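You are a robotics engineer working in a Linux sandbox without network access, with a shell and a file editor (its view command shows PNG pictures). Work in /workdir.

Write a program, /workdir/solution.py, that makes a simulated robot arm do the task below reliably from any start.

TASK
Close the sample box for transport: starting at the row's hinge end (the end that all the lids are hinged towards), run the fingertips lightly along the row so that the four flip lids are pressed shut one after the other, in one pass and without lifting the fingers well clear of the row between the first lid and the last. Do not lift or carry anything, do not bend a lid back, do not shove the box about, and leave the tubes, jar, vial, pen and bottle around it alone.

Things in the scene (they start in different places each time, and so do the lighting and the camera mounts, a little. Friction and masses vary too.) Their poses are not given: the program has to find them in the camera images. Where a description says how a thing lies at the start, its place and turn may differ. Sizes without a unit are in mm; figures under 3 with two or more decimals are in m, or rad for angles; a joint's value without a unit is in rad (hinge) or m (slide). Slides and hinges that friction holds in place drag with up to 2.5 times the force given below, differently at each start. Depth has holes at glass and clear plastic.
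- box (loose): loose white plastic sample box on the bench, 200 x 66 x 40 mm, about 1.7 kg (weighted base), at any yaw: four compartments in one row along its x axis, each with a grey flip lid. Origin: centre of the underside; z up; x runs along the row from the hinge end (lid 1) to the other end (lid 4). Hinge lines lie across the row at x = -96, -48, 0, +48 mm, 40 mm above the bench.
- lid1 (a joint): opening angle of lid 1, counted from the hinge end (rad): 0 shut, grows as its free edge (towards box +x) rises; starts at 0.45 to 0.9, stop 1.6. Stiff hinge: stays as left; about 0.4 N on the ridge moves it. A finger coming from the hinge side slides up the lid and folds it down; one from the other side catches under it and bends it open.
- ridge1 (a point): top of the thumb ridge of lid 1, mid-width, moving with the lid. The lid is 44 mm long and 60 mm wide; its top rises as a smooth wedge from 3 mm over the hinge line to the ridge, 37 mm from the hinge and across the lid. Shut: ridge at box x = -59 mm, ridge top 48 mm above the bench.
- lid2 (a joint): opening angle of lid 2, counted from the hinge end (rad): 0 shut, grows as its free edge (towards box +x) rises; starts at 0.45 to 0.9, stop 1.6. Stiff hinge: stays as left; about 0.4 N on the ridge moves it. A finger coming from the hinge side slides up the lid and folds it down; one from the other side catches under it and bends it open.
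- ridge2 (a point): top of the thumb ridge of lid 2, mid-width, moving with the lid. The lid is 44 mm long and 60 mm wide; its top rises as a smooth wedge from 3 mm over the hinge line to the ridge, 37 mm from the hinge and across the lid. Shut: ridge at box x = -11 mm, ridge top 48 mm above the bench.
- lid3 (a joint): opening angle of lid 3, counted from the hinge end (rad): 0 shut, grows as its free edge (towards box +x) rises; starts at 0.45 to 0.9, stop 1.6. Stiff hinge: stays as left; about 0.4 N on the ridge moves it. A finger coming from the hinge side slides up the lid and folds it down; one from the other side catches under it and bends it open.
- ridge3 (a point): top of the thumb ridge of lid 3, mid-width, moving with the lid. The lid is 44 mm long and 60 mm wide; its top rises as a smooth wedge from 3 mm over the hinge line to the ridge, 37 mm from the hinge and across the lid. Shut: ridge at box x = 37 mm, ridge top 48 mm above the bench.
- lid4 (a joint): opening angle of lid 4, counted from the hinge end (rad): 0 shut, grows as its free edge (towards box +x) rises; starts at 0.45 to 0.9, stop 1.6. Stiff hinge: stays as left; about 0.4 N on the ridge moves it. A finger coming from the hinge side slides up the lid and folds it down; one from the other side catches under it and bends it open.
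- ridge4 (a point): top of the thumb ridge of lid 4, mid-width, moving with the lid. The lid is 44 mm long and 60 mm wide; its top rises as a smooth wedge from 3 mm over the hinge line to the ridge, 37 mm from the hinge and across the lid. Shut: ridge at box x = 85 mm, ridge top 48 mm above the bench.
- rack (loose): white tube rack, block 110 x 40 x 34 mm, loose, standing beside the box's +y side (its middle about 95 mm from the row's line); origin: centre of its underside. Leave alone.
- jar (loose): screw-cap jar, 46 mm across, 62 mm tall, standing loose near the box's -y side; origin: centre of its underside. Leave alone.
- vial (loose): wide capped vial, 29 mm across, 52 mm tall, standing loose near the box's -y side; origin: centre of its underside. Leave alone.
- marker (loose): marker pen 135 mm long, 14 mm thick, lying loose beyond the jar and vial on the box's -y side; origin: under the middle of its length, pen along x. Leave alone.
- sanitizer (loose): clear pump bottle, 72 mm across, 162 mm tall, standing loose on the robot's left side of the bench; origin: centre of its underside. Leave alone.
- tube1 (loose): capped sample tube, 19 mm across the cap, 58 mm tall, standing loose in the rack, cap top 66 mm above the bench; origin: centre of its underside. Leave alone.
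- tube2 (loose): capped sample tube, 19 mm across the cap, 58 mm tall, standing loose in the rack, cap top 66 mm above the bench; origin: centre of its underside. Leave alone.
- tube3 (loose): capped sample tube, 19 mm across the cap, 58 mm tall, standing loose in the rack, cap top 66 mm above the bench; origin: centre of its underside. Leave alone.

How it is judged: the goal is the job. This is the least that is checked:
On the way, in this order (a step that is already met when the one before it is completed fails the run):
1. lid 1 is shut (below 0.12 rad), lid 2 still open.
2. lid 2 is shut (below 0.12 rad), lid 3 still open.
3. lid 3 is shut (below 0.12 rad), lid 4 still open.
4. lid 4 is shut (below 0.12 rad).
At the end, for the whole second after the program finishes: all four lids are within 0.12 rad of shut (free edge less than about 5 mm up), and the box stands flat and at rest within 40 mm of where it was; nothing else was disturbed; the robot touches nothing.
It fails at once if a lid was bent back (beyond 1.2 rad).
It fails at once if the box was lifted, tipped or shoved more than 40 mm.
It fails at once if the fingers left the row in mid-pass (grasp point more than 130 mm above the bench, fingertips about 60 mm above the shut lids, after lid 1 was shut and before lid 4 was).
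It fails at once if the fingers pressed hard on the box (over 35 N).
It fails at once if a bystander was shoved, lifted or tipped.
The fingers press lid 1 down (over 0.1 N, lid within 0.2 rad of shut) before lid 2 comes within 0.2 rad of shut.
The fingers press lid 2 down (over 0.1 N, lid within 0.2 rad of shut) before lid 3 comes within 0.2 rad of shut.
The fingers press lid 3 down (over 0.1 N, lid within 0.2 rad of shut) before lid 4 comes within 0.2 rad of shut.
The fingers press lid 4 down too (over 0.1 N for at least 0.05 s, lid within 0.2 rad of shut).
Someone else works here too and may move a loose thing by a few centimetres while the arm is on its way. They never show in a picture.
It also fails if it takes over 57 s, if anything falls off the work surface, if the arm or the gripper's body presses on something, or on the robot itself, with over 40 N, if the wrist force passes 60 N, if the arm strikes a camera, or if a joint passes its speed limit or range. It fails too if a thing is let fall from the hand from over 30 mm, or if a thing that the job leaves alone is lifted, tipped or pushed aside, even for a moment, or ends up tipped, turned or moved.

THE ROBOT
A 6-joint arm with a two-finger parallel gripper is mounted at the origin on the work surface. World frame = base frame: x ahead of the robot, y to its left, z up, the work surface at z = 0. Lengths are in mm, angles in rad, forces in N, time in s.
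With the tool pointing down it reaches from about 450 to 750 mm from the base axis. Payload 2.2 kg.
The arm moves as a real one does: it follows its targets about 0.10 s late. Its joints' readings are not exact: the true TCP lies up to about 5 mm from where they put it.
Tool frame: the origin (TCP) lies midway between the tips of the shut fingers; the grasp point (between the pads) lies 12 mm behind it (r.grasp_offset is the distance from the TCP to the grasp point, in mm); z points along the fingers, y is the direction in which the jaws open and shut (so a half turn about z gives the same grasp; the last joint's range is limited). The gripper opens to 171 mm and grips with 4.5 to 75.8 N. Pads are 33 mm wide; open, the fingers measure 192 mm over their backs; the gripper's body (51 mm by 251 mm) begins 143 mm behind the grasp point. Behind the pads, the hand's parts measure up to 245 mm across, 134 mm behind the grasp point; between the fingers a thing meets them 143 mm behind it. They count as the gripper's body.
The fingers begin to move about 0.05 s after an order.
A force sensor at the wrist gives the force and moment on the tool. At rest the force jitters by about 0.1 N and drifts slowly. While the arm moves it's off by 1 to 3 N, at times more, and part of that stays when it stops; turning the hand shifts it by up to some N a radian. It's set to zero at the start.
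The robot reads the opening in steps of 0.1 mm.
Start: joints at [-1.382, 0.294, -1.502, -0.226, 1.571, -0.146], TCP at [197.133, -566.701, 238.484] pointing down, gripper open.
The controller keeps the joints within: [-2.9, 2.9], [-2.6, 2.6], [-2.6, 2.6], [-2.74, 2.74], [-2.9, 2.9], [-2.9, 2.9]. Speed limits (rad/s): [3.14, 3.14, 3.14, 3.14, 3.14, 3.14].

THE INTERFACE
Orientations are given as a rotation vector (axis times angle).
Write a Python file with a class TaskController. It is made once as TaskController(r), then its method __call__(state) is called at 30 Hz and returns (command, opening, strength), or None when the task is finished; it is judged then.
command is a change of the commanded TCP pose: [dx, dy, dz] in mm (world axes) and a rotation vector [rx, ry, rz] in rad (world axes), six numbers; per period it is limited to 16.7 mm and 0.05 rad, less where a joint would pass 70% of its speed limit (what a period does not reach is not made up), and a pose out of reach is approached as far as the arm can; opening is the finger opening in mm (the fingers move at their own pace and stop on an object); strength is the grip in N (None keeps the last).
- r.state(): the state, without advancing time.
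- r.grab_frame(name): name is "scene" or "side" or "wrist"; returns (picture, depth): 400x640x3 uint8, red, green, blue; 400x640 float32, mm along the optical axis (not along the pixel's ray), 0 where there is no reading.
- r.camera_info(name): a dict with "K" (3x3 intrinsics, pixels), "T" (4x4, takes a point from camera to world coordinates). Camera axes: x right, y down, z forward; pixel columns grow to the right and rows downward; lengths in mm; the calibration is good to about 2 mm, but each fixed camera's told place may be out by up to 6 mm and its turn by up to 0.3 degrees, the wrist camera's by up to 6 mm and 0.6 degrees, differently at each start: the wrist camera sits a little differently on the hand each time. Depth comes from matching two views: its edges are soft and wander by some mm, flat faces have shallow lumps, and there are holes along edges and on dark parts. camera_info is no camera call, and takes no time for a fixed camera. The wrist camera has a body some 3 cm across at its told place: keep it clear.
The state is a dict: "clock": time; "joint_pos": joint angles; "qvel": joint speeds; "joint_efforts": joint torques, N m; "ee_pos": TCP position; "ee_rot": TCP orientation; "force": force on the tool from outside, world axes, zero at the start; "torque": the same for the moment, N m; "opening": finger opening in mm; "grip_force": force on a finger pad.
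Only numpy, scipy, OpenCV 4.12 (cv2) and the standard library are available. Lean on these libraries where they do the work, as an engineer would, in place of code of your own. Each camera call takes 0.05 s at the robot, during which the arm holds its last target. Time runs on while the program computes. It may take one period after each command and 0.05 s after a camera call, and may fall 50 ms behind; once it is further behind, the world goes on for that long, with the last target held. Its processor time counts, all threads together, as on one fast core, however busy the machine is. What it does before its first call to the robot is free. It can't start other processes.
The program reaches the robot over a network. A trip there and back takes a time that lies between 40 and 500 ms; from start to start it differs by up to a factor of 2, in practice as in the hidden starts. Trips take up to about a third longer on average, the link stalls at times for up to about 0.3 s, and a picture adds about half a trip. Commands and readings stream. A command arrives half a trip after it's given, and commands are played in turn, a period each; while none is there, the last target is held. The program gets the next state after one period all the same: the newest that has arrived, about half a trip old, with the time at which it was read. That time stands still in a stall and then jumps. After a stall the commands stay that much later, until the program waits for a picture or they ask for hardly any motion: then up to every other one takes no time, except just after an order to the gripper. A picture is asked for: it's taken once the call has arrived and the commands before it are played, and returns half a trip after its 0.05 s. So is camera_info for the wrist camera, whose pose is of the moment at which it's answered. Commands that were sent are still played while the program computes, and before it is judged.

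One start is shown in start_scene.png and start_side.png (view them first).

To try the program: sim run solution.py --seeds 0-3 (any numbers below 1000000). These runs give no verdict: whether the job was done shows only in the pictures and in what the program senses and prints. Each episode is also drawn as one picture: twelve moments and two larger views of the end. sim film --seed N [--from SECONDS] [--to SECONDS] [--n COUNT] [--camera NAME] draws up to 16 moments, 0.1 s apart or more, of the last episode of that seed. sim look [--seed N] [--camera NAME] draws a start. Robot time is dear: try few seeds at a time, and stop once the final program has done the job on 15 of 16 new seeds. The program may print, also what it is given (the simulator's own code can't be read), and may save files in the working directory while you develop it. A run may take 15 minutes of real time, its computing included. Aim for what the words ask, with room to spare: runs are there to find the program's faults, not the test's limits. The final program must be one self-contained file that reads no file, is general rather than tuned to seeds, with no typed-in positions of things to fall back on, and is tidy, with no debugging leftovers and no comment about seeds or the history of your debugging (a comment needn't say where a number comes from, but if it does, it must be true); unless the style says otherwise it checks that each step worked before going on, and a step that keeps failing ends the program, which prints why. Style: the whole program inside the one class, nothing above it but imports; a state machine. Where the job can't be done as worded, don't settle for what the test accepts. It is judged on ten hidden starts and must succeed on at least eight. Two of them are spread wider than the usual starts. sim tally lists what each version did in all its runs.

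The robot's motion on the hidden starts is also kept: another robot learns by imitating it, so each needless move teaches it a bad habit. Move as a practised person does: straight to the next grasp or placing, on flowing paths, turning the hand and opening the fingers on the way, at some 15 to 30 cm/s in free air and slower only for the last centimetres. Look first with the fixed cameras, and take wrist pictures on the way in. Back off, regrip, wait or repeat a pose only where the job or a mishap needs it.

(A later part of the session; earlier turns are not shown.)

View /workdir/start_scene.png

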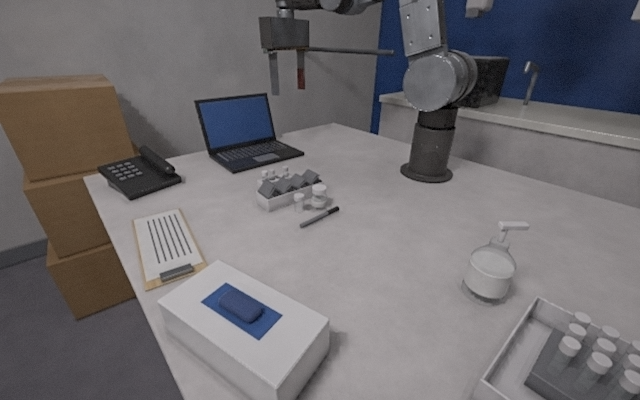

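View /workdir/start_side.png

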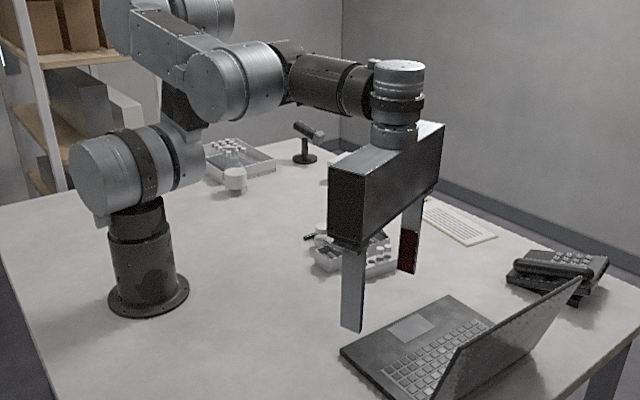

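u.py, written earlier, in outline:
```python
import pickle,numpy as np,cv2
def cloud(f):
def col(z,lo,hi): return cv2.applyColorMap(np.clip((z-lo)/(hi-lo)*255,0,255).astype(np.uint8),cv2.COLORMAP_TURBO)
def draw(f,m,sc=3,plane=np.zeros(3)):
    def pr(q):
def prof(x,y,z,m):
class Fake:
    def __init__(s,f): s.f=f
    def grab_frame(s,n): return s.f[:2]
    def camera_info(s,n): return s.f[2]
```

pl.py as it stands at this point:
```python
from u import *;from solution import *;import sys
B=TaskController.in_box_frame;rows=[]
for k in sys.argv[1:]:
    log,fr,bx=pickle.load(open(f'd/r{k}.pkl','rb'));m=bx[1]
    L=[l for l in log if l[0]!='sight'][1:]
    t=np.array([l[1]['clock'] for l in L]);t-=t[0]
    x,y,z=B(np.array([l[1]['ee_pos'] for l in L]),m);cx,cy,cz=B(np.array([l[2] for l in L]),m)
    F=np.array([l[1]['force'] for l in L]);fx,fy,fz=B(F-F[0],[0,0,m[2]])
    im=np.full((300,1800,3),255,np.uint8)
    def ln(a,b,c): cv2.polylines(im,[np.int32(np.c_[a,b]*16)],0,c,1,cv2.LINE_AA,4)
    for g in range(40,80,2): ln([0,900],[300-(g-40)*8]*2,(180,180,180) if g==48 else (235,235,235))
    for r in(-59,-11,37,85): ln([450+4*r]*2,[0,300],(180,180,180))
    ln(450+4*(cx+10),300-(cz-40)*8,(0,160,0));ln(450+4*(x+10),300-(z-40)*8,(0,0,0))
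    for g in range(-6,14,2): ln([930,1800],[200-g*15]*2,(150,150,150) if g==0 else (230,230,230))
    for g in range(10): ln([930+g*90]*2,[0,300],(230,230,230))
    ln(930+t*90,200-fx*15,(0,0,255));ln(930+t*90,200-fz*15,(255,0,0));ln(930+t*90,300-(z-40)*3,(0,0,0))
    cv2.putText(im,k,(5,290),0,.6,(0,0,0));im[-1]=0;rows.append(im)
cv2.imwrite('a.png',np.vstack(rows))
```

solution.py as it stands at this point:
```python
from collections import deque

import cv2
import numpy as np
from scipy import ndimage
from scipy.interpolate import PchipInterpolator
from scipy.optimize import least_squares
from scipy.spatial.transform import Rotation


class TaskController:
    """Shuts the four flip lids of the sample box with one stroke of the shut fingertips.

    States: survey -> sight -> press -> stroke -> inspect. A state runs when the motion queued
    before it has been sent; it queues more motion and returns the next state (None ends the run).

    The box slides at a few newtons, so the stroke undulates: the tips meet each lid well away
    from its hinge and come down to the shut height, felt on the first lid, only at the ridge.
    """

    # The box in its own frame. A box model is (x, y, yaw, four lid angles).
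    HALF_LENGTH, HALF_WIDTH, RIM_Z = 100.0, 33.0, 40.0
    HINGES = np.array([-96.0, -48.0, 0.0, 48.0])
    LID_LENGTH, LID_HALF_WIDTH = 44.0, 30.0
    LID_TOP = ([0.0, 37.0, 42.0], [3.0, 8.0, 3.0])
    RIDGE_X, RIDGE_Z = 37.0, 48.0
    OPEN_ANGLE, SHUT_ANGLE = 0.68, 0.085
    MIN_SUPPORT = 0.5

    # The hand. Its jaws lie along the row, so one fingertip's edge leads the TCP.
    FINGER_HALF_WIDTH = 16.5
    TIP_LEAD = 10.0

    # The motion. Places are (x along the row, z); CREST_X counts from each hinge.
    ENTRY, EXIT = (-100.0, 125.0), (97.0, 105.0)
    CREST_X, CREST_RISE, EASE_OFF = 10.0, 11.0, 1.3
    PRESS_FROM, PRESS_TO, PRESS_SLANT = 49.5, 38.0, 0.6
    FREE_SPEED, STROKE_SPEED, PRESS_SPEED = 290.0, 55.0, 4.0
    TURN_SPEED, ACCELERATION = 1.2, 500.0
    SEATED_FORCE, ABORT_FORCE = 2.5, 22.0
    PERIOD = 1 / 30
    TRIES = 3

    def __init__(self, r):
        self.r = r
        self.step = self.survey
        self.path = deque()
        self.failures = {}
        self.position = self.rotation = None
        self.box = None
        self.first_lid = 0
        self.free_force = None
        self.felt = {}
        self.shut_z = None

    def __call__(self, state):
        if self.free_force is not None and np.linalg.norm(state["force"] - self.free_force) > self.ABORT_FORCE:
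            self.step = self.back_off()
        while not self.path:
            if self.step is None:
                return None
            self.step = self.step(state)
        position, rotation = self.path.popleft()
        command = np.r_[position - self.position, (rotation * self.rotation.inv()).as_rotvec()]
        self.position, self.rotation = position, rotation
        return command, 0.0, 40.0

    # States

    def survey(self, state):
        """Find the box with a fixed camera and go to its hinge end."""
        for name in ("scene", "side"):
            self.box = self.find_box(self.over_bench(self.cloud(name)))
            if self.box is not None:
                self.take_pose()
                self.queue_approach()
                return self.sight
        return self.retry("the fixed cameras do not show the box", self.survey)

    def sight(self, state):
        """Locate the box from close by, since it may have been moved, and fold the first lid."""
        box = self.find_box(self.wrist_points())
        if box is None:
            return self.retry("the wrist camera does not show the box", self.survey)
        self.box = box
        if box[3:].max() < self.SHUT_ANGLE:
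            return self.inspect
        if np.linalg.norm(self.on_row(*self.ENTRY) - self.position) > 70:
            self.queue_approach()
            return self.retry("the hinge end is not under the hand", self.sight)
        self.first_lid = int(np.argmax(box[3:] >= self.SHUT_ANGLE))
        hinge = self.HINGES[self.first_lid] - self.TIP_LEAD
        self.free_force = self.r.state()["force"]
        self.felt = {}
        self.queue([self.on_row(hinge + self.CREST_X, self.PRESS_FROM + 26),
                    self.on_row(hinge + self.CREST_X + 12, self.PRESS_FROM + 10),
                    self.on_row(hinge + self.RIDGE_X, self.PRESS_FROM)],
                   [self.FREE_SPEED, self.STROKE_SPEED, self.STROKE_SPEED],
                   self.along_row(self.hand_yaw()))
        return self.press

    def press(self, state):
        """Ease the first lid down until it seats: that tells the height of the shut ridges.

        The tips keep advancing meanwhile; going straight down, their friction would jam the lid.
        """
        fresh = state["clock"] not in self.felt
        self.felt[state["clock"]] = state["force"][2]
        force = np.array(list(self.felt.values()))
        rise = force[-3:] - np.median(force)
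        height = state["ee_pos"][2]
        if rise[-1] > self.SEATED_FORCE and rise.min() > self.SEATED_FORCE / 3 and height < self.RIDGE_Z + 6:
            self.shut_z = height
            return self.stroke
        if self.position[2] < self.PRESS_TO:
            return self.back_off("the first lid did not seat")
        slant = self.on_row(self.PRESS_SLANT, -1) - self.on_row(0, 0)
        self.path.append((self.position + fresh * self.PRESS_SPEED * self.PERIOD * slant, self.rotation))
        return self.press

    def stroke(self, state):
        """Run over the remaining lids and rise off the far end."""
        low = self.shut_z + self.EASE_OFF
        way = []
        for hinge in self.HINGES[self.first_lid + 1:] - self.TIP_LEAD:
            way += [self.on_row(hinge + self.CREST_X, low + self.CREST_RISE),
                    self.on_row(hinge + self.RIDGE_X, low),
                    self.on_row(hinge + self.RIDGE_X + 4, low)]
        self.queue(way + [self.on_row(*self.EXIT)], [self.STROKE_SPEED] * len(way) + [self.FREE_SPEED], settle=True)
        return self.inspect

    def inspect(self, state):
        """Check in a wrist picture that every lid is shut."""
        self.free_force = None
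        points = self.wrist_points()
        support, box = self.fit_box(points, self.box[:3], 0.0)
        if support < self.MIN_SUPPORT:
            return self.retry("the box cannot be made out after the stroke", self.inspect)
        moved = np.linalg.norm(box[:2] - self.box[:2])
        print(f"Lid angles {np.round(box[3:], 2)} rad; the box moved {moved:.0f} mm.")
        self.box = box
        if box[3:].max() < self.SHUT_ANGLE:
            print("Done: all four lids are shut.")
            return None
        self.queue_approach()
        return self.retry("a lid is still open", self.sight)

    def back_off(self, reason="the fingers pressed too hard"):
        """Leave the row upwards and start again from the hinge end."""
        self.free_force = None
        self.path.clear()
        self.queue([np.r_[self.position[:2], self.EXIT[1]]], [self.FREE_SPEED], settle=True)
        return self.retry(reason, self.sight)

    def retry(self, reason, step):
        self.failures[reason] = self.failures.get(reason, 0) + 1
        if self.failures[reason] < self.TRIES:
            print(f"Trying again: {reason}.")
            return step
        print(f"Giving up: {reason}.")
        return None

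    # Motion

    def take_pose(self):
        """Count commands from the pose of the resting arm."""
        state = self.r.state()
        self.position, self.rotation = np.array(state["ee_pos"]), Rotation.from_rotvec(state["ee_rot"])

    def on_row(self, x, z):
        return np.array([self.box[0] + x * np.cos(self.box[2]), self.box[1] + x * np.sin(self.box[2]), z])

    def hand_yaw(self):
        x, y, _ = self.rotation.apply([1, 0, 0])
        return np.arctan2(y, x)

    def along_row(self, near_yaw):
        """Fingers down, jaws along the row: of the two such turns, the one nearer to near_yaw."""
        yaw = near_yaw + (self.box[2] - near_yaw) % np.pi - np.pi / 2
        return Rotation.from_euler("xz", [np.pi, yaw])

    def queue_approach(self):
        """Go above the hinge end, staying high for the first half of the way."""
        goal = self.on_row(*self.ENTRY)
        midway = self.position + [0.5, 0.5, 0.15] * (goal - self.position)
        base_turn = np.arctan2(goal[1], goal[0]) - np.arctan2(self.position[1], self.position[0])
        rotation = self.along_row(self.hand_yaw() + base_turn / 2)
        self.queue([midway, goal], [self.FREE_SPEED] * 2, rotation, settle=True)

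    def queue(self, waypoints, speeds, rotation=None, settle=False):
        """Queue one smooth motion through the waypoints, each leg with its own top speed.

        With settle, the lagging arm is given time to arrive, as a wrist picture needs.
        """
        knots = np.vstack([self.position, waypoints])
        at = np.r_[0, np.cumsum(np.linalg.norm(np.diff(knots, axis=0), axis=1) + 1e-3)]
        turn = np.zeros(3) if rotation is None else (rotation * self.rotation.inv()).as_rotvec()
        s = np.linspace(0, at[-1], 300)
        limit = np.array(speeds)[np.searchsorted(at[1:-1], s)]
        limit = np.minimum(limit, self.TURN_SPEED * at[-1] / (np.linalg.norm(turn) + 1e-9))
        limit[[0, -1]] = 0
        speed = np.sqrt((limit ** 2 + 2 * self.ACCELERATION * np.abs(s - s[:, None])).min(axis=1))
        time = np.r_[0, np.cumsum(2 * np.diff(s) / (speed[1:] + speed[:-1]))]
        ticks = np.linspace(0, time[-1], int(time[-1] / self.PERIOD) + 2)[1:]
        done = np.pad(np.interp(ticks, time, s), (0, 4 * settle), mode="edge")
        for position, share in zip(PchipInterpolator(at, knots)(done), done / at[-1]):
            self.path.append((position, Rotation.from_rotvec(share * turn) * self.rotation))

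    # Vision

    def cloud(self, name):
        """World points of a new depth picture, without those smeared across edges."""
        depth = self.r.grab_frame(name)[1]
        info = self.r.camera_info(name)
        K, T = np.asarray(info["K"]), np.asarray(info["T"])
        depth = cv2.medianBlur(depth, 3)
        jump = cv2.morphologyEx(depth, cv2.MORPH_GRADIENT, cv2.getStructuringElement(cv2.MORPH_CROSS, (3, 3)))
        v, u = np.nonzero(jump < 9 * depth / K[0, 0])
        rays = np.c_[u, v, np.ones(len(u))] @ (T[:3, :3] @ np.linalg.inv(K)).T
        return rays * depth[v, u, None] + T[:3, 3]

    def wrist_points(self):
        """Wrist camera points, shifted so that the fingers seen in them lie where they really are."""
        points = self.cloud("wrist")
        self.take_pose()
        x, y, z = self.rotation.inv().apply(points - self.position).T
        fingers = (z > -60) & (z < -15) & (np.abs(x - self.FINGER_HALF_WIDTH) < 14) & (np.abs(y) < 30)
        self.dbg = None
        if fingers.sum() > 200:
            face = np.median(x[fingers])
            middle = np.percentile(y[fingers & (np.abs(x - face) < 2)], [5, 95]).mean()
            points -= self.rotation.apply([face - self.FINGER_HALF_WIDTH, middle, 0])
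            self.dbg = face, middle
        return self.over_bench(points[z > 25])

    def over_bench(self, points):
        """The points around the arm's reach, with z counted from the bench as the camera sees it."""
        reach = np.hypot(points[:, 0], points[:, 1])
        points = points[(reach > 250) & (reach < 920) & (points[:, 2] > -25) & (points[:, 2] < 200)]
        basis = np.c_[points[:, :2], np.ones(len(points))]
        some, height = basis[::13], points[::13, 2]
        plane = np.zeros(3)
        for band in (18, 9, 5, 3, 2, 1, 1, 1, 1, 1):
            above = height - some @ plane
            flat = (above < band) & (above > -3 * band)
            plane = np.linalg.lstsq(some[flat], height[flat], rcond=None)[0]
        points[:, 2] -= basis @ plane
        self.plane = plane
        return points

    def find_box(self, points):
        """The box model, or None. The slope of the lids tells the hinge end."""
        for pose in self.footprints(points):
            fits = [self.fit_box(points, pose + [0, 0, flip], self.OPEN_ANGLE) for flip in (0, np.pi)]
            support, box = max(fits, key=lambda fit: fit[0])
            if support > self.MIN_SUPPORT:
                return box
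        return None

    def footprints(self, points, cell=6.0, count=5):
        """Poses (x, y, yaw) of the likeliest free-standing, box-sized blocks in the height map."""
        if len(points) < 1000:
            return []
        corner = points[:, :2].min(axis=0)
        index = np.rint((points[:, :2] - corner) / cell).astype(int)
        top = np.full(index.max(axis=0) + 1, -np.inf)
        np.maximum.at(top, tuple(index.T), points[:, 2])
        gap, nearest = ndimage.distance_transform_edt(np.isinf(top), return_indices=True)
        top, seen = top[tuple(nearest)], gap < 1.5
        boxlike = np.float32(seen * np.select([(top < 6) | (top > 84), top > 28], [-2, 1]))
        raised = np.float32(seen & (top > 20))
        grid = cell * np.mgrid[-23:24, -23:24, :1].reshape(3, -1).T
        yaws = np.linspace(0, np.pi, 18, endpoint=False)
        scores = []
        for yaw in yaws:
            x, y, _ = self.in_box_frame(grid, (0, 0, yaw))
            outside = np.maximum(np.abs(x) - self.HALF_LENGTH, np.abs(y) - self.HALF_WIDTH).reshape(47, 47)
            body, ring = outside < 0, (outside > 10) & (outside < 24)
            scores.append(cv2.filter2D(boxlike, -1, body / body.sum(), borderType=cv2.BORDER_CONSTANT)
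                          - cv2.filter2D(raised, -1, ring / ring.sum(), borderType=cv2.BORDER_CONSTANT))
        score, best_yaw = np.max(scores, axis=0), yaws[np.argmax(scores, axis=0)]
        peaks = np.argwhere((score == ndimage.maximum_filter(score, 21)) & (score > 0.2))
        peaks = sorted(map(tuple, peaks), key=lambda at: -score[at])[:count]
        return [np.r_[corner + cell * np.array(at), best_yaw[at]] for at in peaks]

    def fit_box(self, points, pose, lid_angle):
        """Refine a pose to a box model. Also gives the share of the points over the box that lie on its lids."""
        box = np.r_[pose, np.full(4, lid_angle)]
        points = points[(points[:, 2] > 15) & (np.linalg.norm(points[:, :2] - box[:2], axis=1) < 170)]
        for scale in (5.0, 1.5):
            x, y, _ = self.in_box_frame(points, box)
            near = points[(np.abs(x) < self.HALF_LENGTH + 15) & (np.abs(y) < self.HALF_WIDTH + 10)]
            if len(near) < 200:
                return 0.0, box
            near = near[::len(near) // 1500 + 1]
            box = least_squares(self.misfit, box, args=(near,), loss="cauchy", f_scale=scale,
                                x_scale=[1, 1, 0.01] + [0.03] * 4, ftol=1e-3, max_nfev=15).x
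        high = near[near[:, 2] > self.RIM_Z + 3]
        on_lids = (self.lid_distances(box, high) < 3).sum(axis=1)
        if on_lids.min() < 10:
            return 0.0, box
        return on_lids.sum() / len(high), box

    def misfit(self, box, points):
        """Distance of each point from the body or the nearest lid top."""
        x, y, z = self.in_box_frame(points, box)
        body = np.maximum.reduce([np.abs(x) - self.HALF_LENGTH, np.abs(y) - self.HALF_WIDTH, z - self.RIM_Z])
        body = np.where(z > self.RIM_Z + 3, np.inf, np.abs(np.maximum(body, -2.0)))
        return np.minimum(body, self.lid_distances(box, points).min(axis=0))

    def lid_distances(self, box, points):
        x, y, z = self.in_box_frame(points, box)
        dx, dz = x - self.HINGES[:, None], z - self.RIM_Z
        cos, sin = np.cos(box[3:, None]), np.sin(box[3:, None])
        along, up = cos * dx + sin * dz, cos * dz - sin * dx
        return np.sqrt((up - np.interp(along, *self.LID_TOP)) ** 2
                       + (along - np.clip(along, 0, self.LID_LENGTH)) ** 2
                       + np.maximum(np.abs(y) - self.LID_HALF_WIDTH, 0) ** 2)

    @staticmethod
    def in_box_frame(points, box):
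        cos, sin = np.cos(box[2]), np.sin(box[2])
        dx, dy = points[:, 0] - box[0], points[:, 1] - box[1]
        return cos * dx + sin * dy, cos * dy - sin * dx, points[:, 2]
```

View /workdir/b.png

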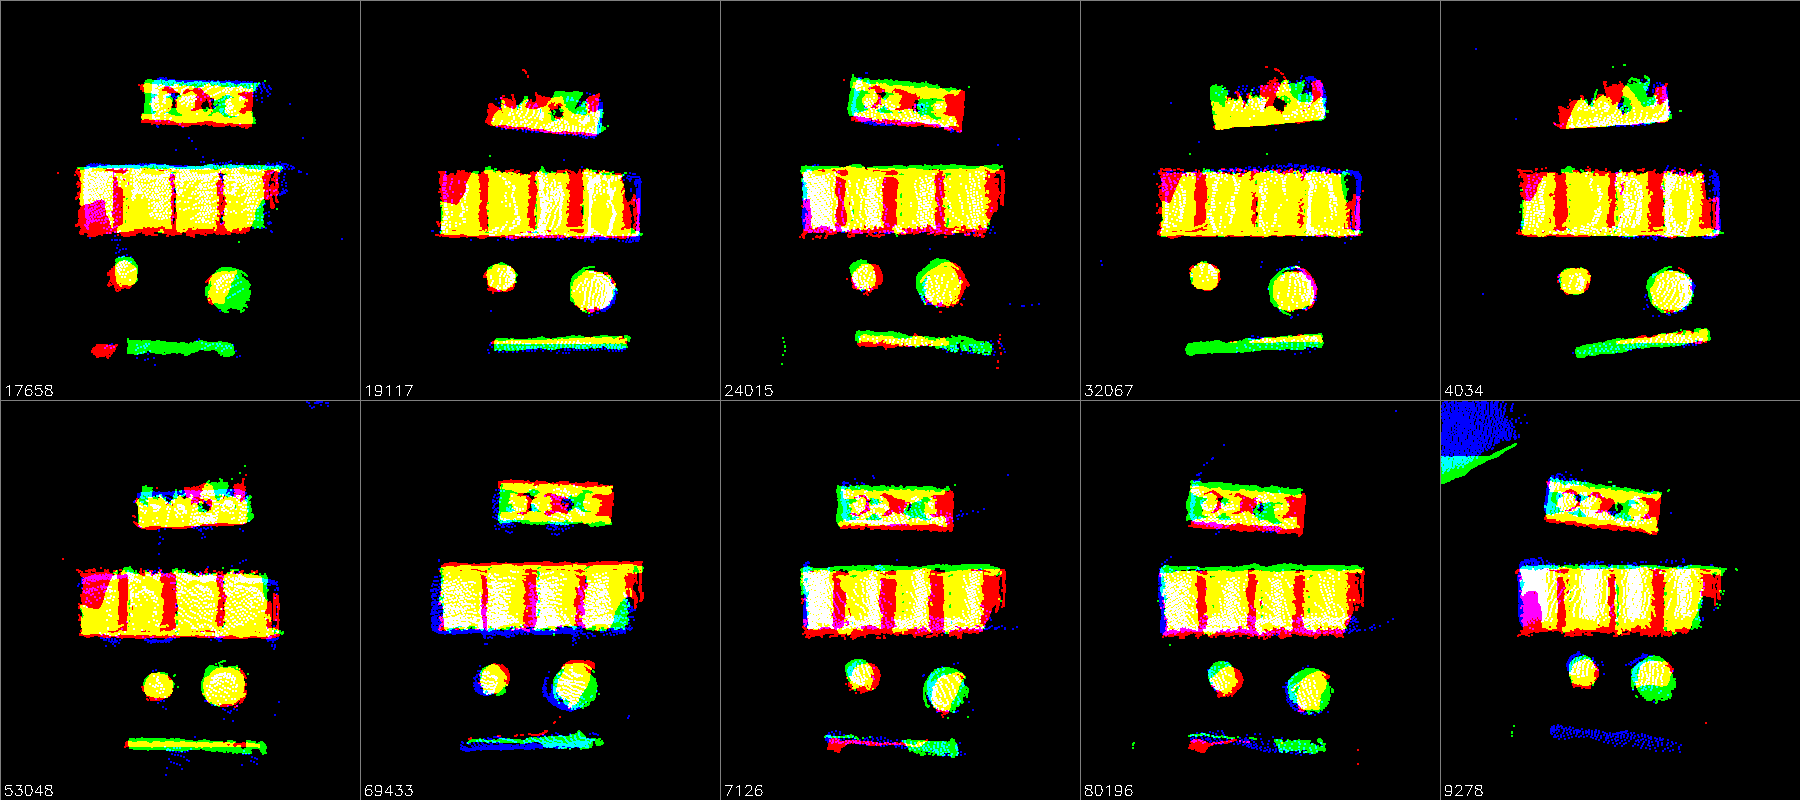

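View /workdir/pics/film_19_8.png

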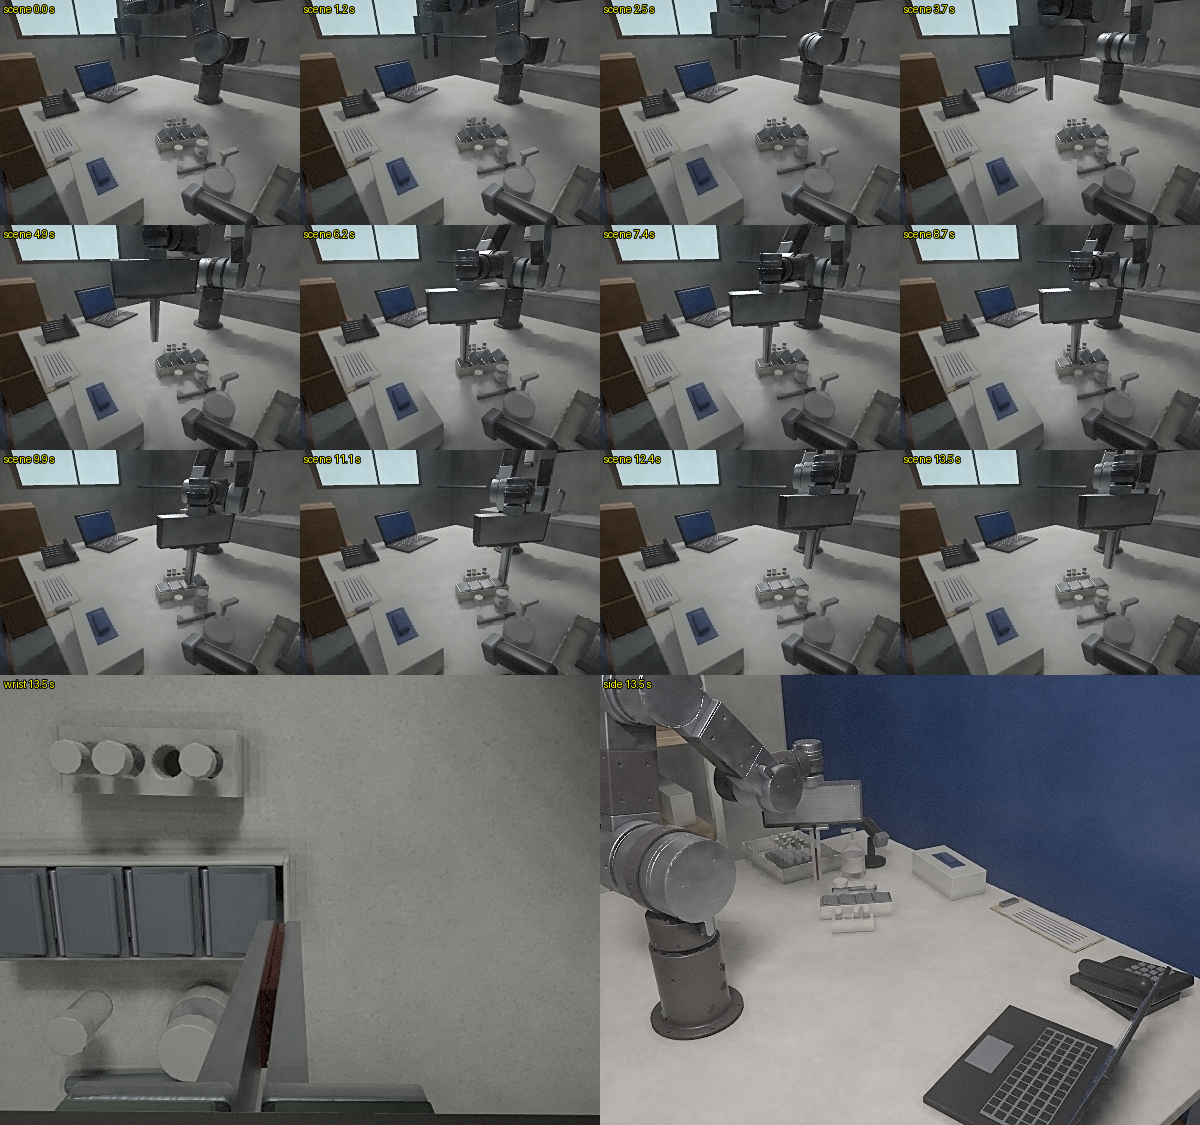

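```bash
cd /workdir; cat > ed.py <<'E'
s=open('solution.py').read()
def R(a,b,n=1):
    global s
    assert s.count(a)==n,a
    s=s.replace(a,b)
R("49.5, 38.0, 0.6","47.5, 38.0, 0.6")
R("290.0, 55.0, 4.0","290.0, 55.0, 2.7")
R("10.0, 11.0, 1.3","10.0, 11.0, 1.0")
R("2.5, 22.0","2.0, 22.0")
R("self.PRESS_FROM","self.press_from",3)
R("        self.first_lid = 0\n","        self.first_lid = 0\n        self.press_from = self.PRESS_FROM\n")
R("            self.step = self.back_off()\n","            self.press_from += 4\n            self.step = self.back_off(\"the fingers pressed too hard\")\n")
R('reason="the fingers pressed too hard"','reason')
R("        self.dbg = None\n","")
R("            self.dbg = face, middle\n","")
R("        self.plane = plane\n","")
R('''    def fit_box(self, points, pose, lid_angle):
        """Refine a pose to a box model. Also gives the share of the points over the box that lie on its lids."""
''','''    def fit_box(self, points, pose, lid_angle, lids_needed=3):
        """Refine a pose to (support, box model).

        Support is the share of the points above the rim that lie on a lid; 0 if too few lids show.
        """
''')
R("if on_lids.min() < 10:","if np.count_nonzero(on_lids >= 10) < lids_needed:")
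R("self.box[:3], 0.0)","self.box[:3], 0.0, lids_needed=4)")
R('''        points = points[(points[:, 2] > 15) & (np.linalg.norm(points[:, :2] - box[:2], axis=1) < 170)]
''','''        points = points[(points[:, 2] > 15) & (points[:, 2] < 95)]
''')
open('solution.py','w').write(s)
E
python3 ed.py
cat > t7.py <<'E'
from u import *;from solution import *;import glob
rng=np.random.default_rng(0)
for g in sorted(glob.glob('d/r*.pkl')):
    log,fr,bx=pickle.load(open(g,'rb'))
    C=TaskController(Fake(fr[0]));P=C.cloud('');p=C.over_bench(P);b=C.find_box(p)
    q=P[(P[:,0]>300)&(P[:,0]<900)&(P[:,1]>200)&(P[:,1]<700)];q=q[np.argsort(q[:,2])[-5]]
    x,y,z=C.in_box_frame(p,b);rest=p[(abs(x)>115)|(abs(y)>45)]
    fs=[C.fit_box(rest,a+[0,0,f],.68)[0] for a in C.footprints(rest) for f in(0,np.pi)]
    ok=[]
    Ti=np.linalg.inv(fr[0][2]['T'])
    for xx in(-75,-25,25,75):
        C.box=b;u=fr[0][2]['K']@(Ti@np.r_[C.on_row(xx,50),1])[:3];u=(u[:2]/u[2]).astype(int)
        d=fr[0][1].copy();d[u[1]-8:u[1]+12,u[0]-10:u[0]+10]=0
        D=TaskController(Fake((0,d)+fr[0][2:]));c=D.find_box(D.over_bench(D.cloud('')))
        ok.append(None if c is None else (round(np.linalg.norm(c[:2]-b[:2])),round(float(np.cos(c[2]-b[2])),2)))
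    print(g,b[:3]-bx[0][:3],'false %.2f'%max(fs),ok,'tall',q)
E
OMP_NUM_THREADS=1 python3 t7.py
```

```text
d/r17658.pkl [0. 0. 0.] false 0.28 [(0, 1.0), (0, 1.0), (0, 1.0), (0, 1.0)] tall [534.53 399.09 161.98]
d/r19117.pkl [0. 0. 0.] false 0.29 [(6, 1.0), (6, 1.0), (0, 1.0), (0, 1.0)] tall [561.36 390.55 168.62]
d/r24015.pkl [-0.43  0.71  0.02] false 0.25 [(1, 1.0), (1, 1.0), (0, 1.0), None] tall [472.76 367.43 159.92]
d/r32067.pkl [0. 0. 0.] false 0.20 [None, None, (0, 1.0), (0, 1.0)] tall [480.36 387.49 162.47]
d/r4034.pkl [0. 0. 0.] false 0.27 [(4, -1.0), (3, 1.0), None, (0, 1.0)] tall [453.43 390.67 161.55]
d/r53048.pkl [0. 0. 0.] false 0.29 [(1, 1.0), (1, 1.0), (1, 1.0), None] tall [439.97 385.47 167.47]
d/r69433.pkl [0. 0. 0.] false 0.61 [(0, 1.0), (0, 1.0), (0, 1.0), (0, 1.0)] tall [656.51 384.6  161.14]
d/r7126.pkl [0.05 0.09 0.  ] false 0.29 [(0, 1.0), (0, 1.0), (0, 1.0), (0, 1.0)] tall [593.23 338.08 158.72]
d/r80196.pkl [0.21 0.3  0.  ] false 0.34 [(0, 1.0), (0, 1.0), (0, 1.0), (0, 1.0)] tall [377.24 397.03 161.47]
d/r9278.pkl [0. 0. 0.] false 0.30 [(0, 1.0), (0, 1.0), (0, 1.0), (0, 1.0)] tall [559.61 391.89 165.73]
```

```bash
cd /workdir; cat > ed.py <<'E'
s=open('solution.py').read()
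def R(a,b,n=1):
    global s
    assert s.count(a)==n,a
    s=s.replace(a,b)
R("MIN_SUPPORT = 0.5","FAR_SUPPORT, NEAR_SUPPORT = 0.5, 0.75")
R("self.find_box(self.over_bench(self.cloud(name)))","self.find_box(self.over_bench(self.cloud(name)), self.FAR_SUPPORT)")
R("self.find_box(self.wrist_points())","self.find_box(self.wrist_points(), self.NEAR_SUPPORT)")
R("def find_box(self, points):","def find_box(self, points, least_support):")
R("support > self.MIN_SUPPORT","support > least_support")
R("support < self.MIN_SUPPORT","support < self.NEAR_SUPPORT")
open('solution.py','w').write(s)
E
python3 ed.py
cat > inj.txt <<'E'
Logged=TaskController
class TaskController(Logged):
    def find_box(s,p,*a):
        b=Logged.find_box(s,p,*a)
        if len(s.boxes)==1:
            c,n=np.cos(b[2]),np.sin(b[2]); b=b.copy(); b[:3]+=[c*DX-n*DY,n*DX+c*DY,DA]
        return b
    def stroke(s,st):
        if not s.failures: s.shut_z+=DZ
        return Logged.stroke(s,st)
E
for a in "10 45,15,.2,0" "11 -45,-20,-.2,0" "12 0,45,0,5" "13 0,0,3.14,0"; do set -- $a; (cat solution.py wrap.txt inj.txt; echo "DX,DY,DA,DZ=$2") > dev2.py; sim run dev2.py --seeds $1 | sed 's/(forces smoothed.*limit)//'; done | tee out.txt; python3 pl.py $(grep -oP '^\s+id \K\d+' out.txt)
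```

View /workdir/a.png

```text
seed 10: stopped at 11.46 s: the program stopped with an error, or used up its computing time (11.46 s, 0.39 s of it while the program computed)
  peaks : {'wrist_N': 7.18, 'joint_speed': 0.22}
  printed:
    Traceback (most recent call last):
      File "/workdir/dev2.py", line 345, in __call__
        o=Base.__call__(s,st)
      File "/workdir/dev2.py", line 64, in __call__
        self.step = self.step(state)
                    ~~~~~~~~~^^^^^^^
      File "/workdir/dev2.py", line 138, in inspect
        support, box = self.fit_box(points, self.box[:3], 0.0, lids_needed=4)
                       ~~~~~~~~~~~~^^^^^^^^^^^^^^^^^^^^^^^^^^^^^^^^^^^^^^^^^^
    TypeError: TaskController.fit_box() got an unexpected keyword argument 'lids_needed'
    box [ 577.44 -127.98    2.93    0.73    0.78    0.68    0.62] [0.86 0.29] 0 
    box [ 576.07 -128.55    2.92    0.64    0.77    0.7     0.65] [0.95 0.35] 0 
seed 10 drawn, picture: /workdir/pics/film_20_10.png
1 run
seed 11: stopped at 11.73 s: the program stopped with an error, or used up its computing time (11.73 s, 0.38 s of it while the program computed)
  peaks : {'wrist_N': 9.59, 'joint_speed': 0.22}
  printed:
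    Traceback (most recent call last):
      File "/workdir/dev2.py", line 345, in __call__
        o=Base.__call__(s,st)
      File "/workdir/dev2.py", line 64, in __call__
        self.step = self.step(state)
                    ~~~~~~~~~^^^^^^^
      File "/workdir/dev2.py", line 138, in inspect
        support, box = self.fit_box(points, self.box[:3], 0.0, lids_needed=4)
                       ~~~~~~~~~~~~^^^^^^^^^^^^^^^^^^^^^^^^^^^^^^^^^^^^^^^^^^
    TypeError: TaskController.fit_box() got an unexpected keyword argument 'lids_needed'
    box [615.45  26.89   5.53   0.6    0.56   0.47   0.51] [0.38 0.9 ] 0 
    box [616.3   31.65   5.54   0.57   0.58   0.48   0.52] [0.37 0.95] 0 
seed 11 drawn, picture: /workdir/pics/film_21_11.png
1 run
seed 12: stopped at 11.66 s: the program stopped with an error, or used up its computing time (11.66 s, 0.28 s of it while the program computed)
  peaks : {'wrist_N': 13.37, 'joint_speed': 0.31}
  printed:
    Traceback (most recent call last):
      File "/workdir/dev2.py", line 345, in __call__
        o=Base.__call__(s,st)
      File "/workdir/dev2.py", line 64, in __call__
        self.step = self.step(state)
                    ~~~~~~~~~^^^^^^^
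      File "/workdir/dev2.py", line 138, in inspect
        support, box = self.fit_box(points, self.box[:3], 0.0, lids_needed=4)
                       ~~~~~~~~~~~~^^^^^^^^^^^^^^^^^^^^^^^^^^^^^^^^^^^^^^^^^^
    TypeError: TaskController.fit_box() got an unexpected keyword argument 'lids_needed'
    box [479.32 217.63   0.2    0.64   0.6    0.7    0.4 ] [0.75 0.4 ] 0 
    box [479.27 223.22   0.21   0.8    0.77   0.87   0.48] [0.95 0.37] 0 
seed 12 drawn, picture: /workdir/pics/film_22_12.png
1 run
seed 13: stopped at 12.92 s: the program stopped with an error, or used up its computing time (12.92 s, 0.47 s of it while the program computed)
  peaks : {'wrist_N': 11.01, 'joint_speed': 0.37}
  printed:
    Traceback (most recent call last):
      File "/workdir/dev2.py", line 345, in __call__
        o=Base.__call__(s,st)
      File "/workdir/dev2.py", line 64, in __call__
        self.step = self.step(state)
                    ~~~~~~~~~^^^^^^^
      File "/workdir/dev2.py", line 138, in inspect
        support, box = self.fit_box(points, self.box[:3], 0.0, lids_needed=4)
                       ~~~~~~~~~~~~^^^^^^^^^^^^^^^^^^^^^^^^^^^^^^^^^^^^^^^^^^
    TypeError: TaskController.fit_box() got an unexpected keyword argument 'lids_needed'
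    box [591.67  15.3    0.21  -0.95   0.73   0.72   0.46] [0.79 0.56] 0 
    box [588.32  16.9    0.21   0.51   0.68   0.63   0.43] [0.97 0.47] 0 
    Trying again: the hinge end is not under the hand.
    box [586.74  18.84   0.22   0.5    0.69   0.63   0.43] [0.95 0.45] 0 
seed 13 drawn, picture: /workdir/pics/film_23_13.png
1 run
Traceback (most recent call last):
  File "/workdir/pl.py", line 18, in <module>
    cv2.imwrite('a.png',np.vstack(rows))
                        ~~~~~~~~~^^^^^^
ValueError: need at least one array to concatenate
```

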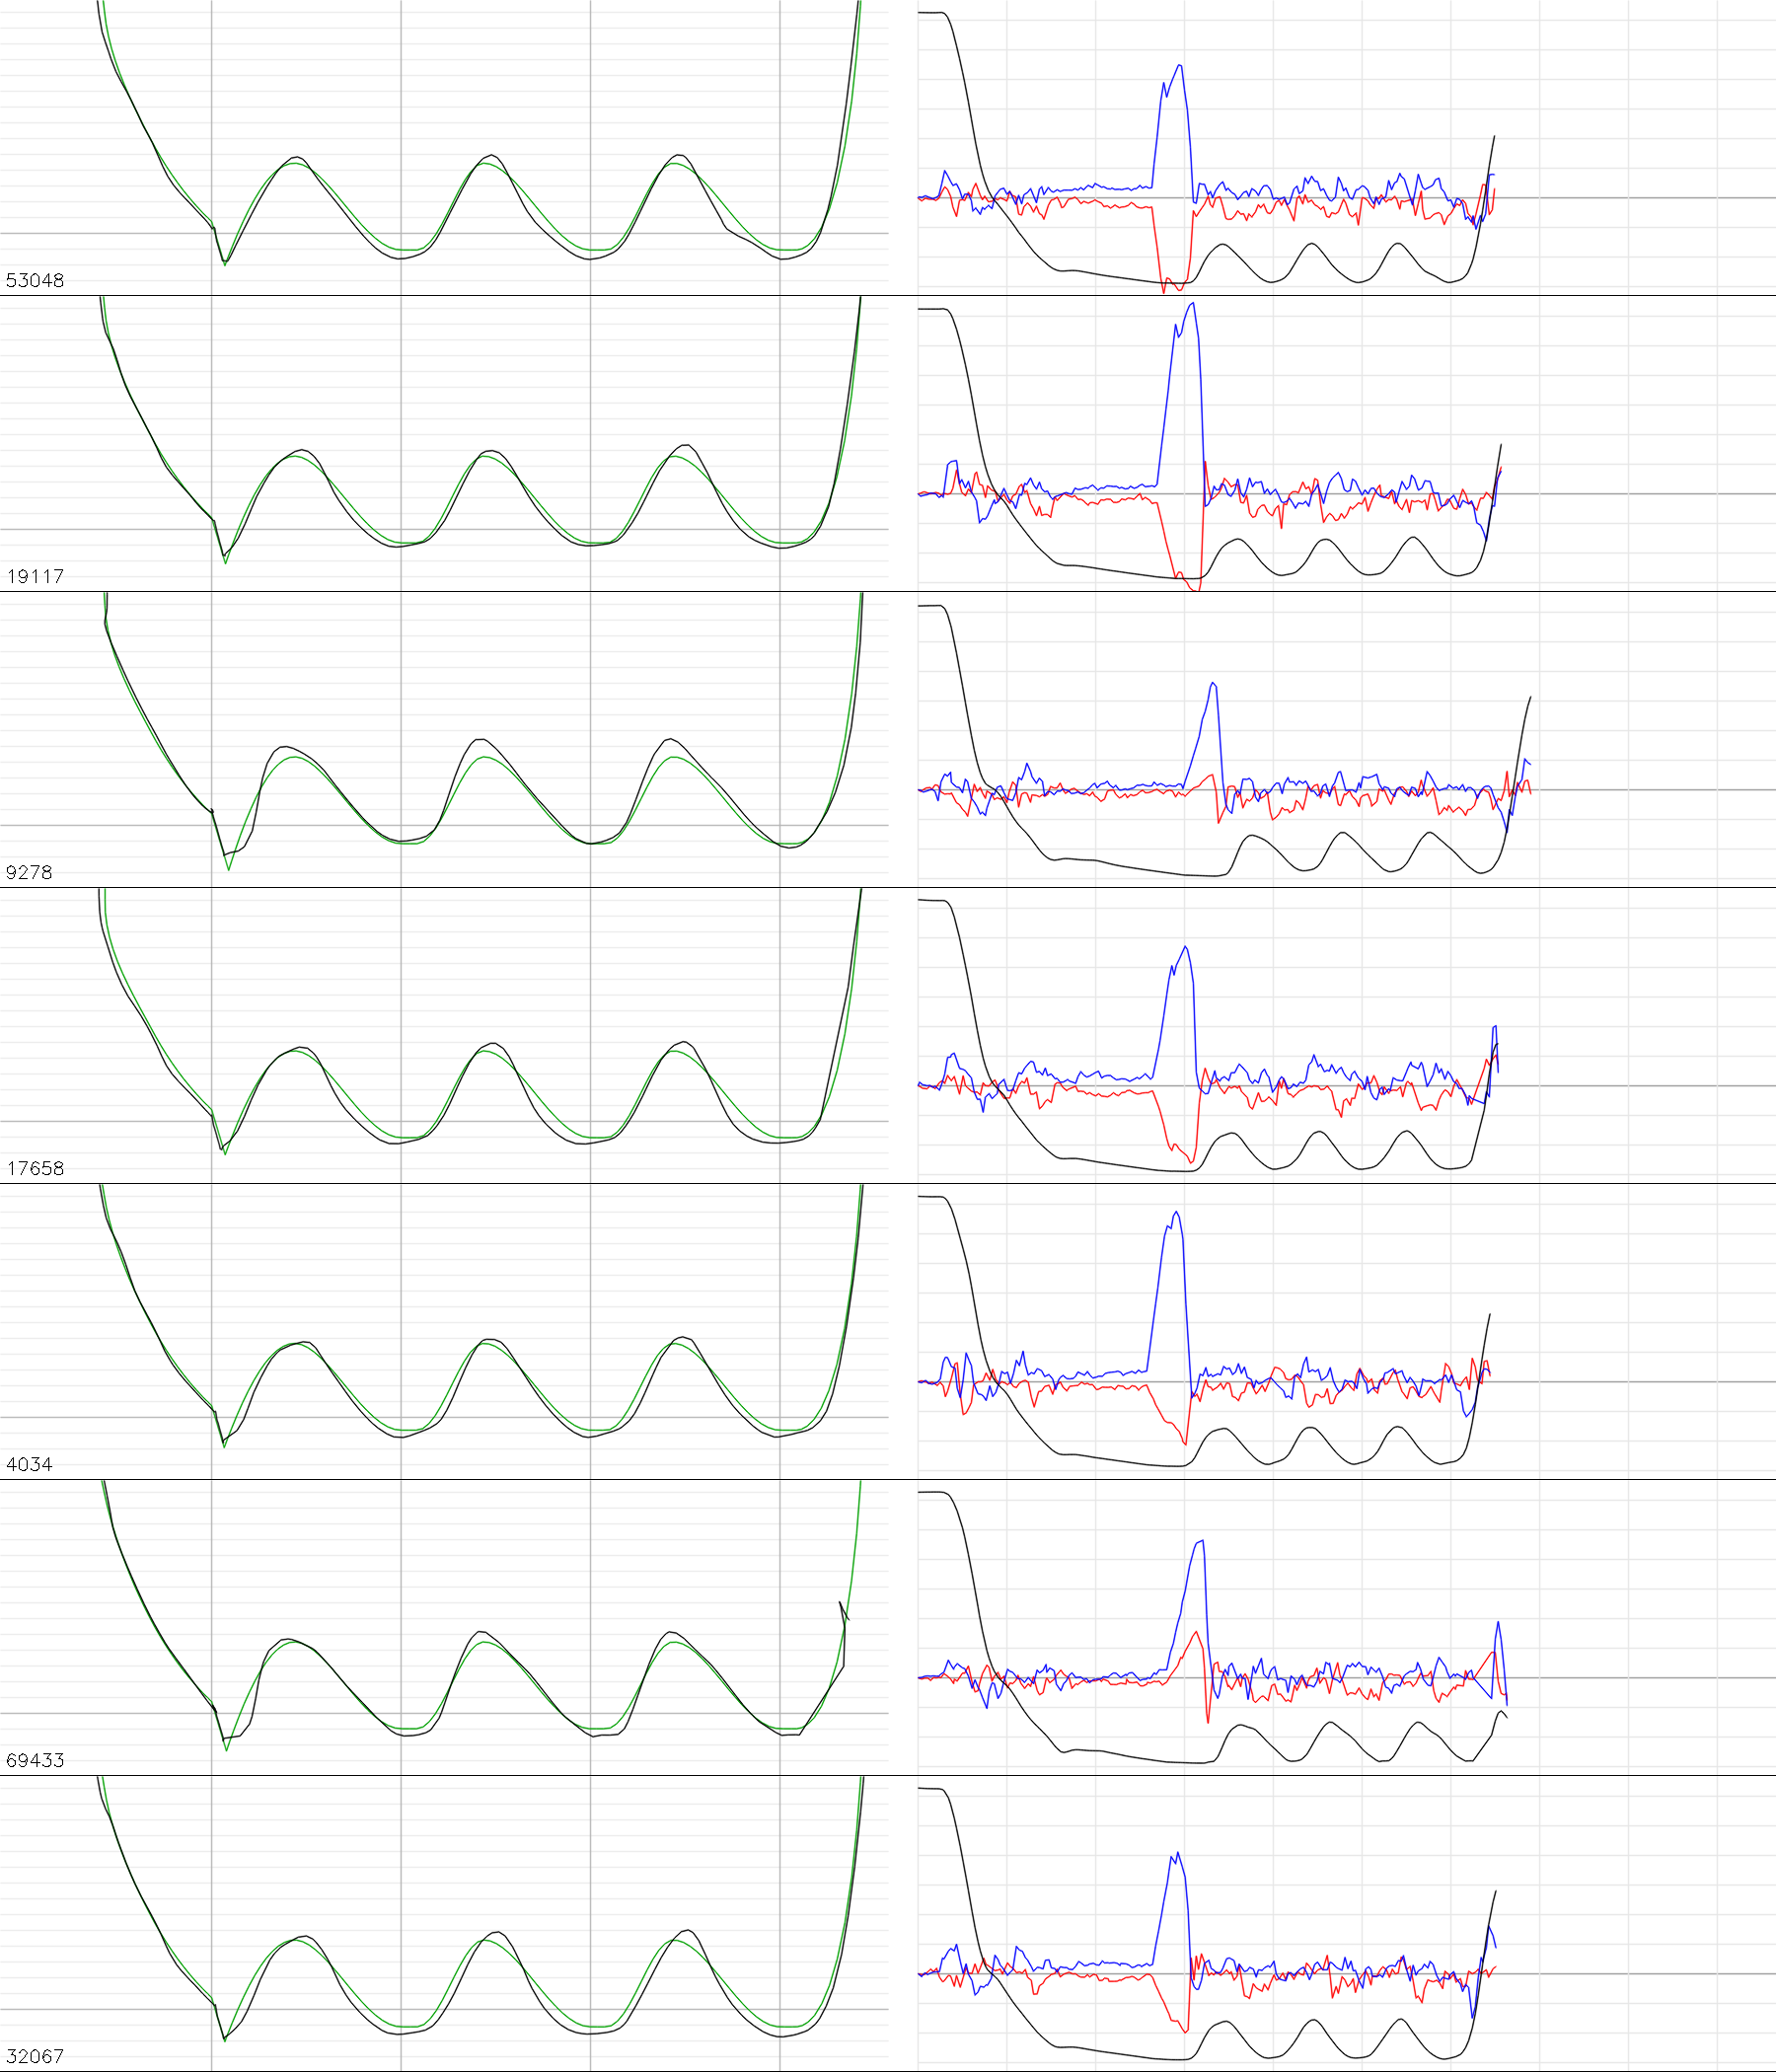

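```bash
cd /workdir; cat > ed.py <<'E'
s=open('solution.py').read()
def R(a,b,n=1):
    global s
    assert s.count(a)==n,a
    s=s.replace(a,b)
L="        self.first_lid = int(np.argmax(box[3:] >= self.SHUT_ANGLE))\n"
R(L,"")
R('''        self.queue_approach()
        return self.retry("a lid is still open"''',L+'''        self.queue_approach()
        return self.retry("a lid is still open"''')
R('''        for scale in (5.0, 1.5):
''','''        bounds = [-np.inf] * 3 + [-0.15] * 4, [np.inf] * 3 + [1.6] * 4
        for scale in (5.0, 1.5):
''')
R('args=(near,), loss','args=(near,), bounds=bounds, loss')
open('solution.py','w').write(s)
E
python3 ed.py; sed -i 's/def fit_box(s,\*a)/def fit_box(s,*a,**k)/; s/Base.fit_box(s,\*a)/Base.fit_box(s,*a,**k)/' wrap.txt
cat > t8.py <<'E'
from u import *;from solution import *;import glob
for g in sorted(glob.glob('d/r*.pkl')):
    log,fr,bx=pickle.load(open(g,'rb'))
    C=TaskController(Fake(fr[0]));a=C.find_box(C.over_bench(C.cloud('')),.5)
    C=TaskController(Fake(fr[1]));b=C.find_box(C.wrist_points(),.75)
    C=TaskController(Fake(fr[-1]));c=C.fit_box(C.wrist_points(),b[:3],0.,4)
    print((a-bx[0])[:3],(b-bx[1])[:3],c[1][3:])
E
python3 t8.py
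for a in "10 45,15,.2,0" "12 0,45,0,5"; do set -- $a; (cat solution.py wrap.txt inj.txt; echo "DX,DY,DA,DZ=$2") > dev2.py; sim run dev2.py --seeds $1 | sed 's/(forces smoothed.*limit)//'; done | tee out.txt; python3 pl.py $(grep -oP '^\s+id \K\d+' out.txt)
```

View /workdir/a.png

```text
[-0.  0. -0.] [ 0. -0. -0.] [-0.    0.01  0.01  0.01]
[ 0.01 -0.01 -0.  ] [-0.  0. -0.] [-0.01  0.    0.02  0.01]
[-0.25  0.49  0.02] [ 0.01  0.   -0.  ] [-0.02 -0.02 -0.02 -0.02]
[ 0. -0. -0.] [-0. -0. -0.] [-0.02 -0.02 -0.01 -0.01]
[-0.  0. -0.] [-0.  0. -0.] [-0.02 -0.02 -0.02 -0.02]
[-0.03  0.05 -0.  ] [ 0.  0. -0.] [-0.02 -0.02 -0.01 -0.01]
[ 0.01 -0.01 -0.  ] [ 0. -0. -0.] [-0.01 -0.01 -0.01 -0.02]
[0.05 0.09 0.  ] [-0.07  0.16  0.  ] [-0.02 -0.02 -0.02 -0.03]
[0.21 0.3  0.  ] [0.01 0.   0.  ] [-0.01 -0.01 -0.01 -0.01]
[ 0.  0. -0.] [-0.  0. -0.] [-0.01  0.02  0.01 -0.01]
seed 10: ran (12.82 s, 0.45 s of it while the program computed)
  peaks : {'wrist_N': 7.14, 'joint_speed': 0.22}
  printed:
    box [ 577.44 -127.98    2.93    0.73    0.78    0.68    0.62] [0.86 0.29] 0 
    box [ 576.07 -128.61    2.92    0.64    0.77    0.7     0.65] [0.95 0.34] 0 
    Lid angles [-0.02 -0.01 -0.01 -0.01] rad; the box moved 4 mm.
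    Done: all four lids are shut.
    id 85900 shut_z 44.438019877969765
seed 10 drawn, picture: /workdir/pics/film_24_10.png
1 run
seed 12: ran (21.22 s, 0.52 s of it while the program computed)
  peaks : {'wrist_N': 13.29, 'joint_speed': 0.31}
  printed:
    box [479.32 217.63   0.2    0.64   0.6    0.7    0.4 ] [0.75 0.4 ] 0 
    box [479.28 223.21   0.21   0.8    0.77   0.87   0.48] [0.95 0.36] 0 
    Lid angles [-0.01  0.12  0.14  0.13] rad; the box moved 3 mm.
    Trying again: a lid is still open.
    box [476.88 221.75   0.21  -0.01   0.12   0.14   0.13] [0.97 0.83] 0 
    Lid angles [-0.01 -0.01 -0.   -0.01] rad; the box moved 2 mm.
    Done: all four lids are shut.
    id 89143 shut_z 44.9416669494828
seed 12 drawn, picture: /workdir/pics/film_25_12.png
1 run
```

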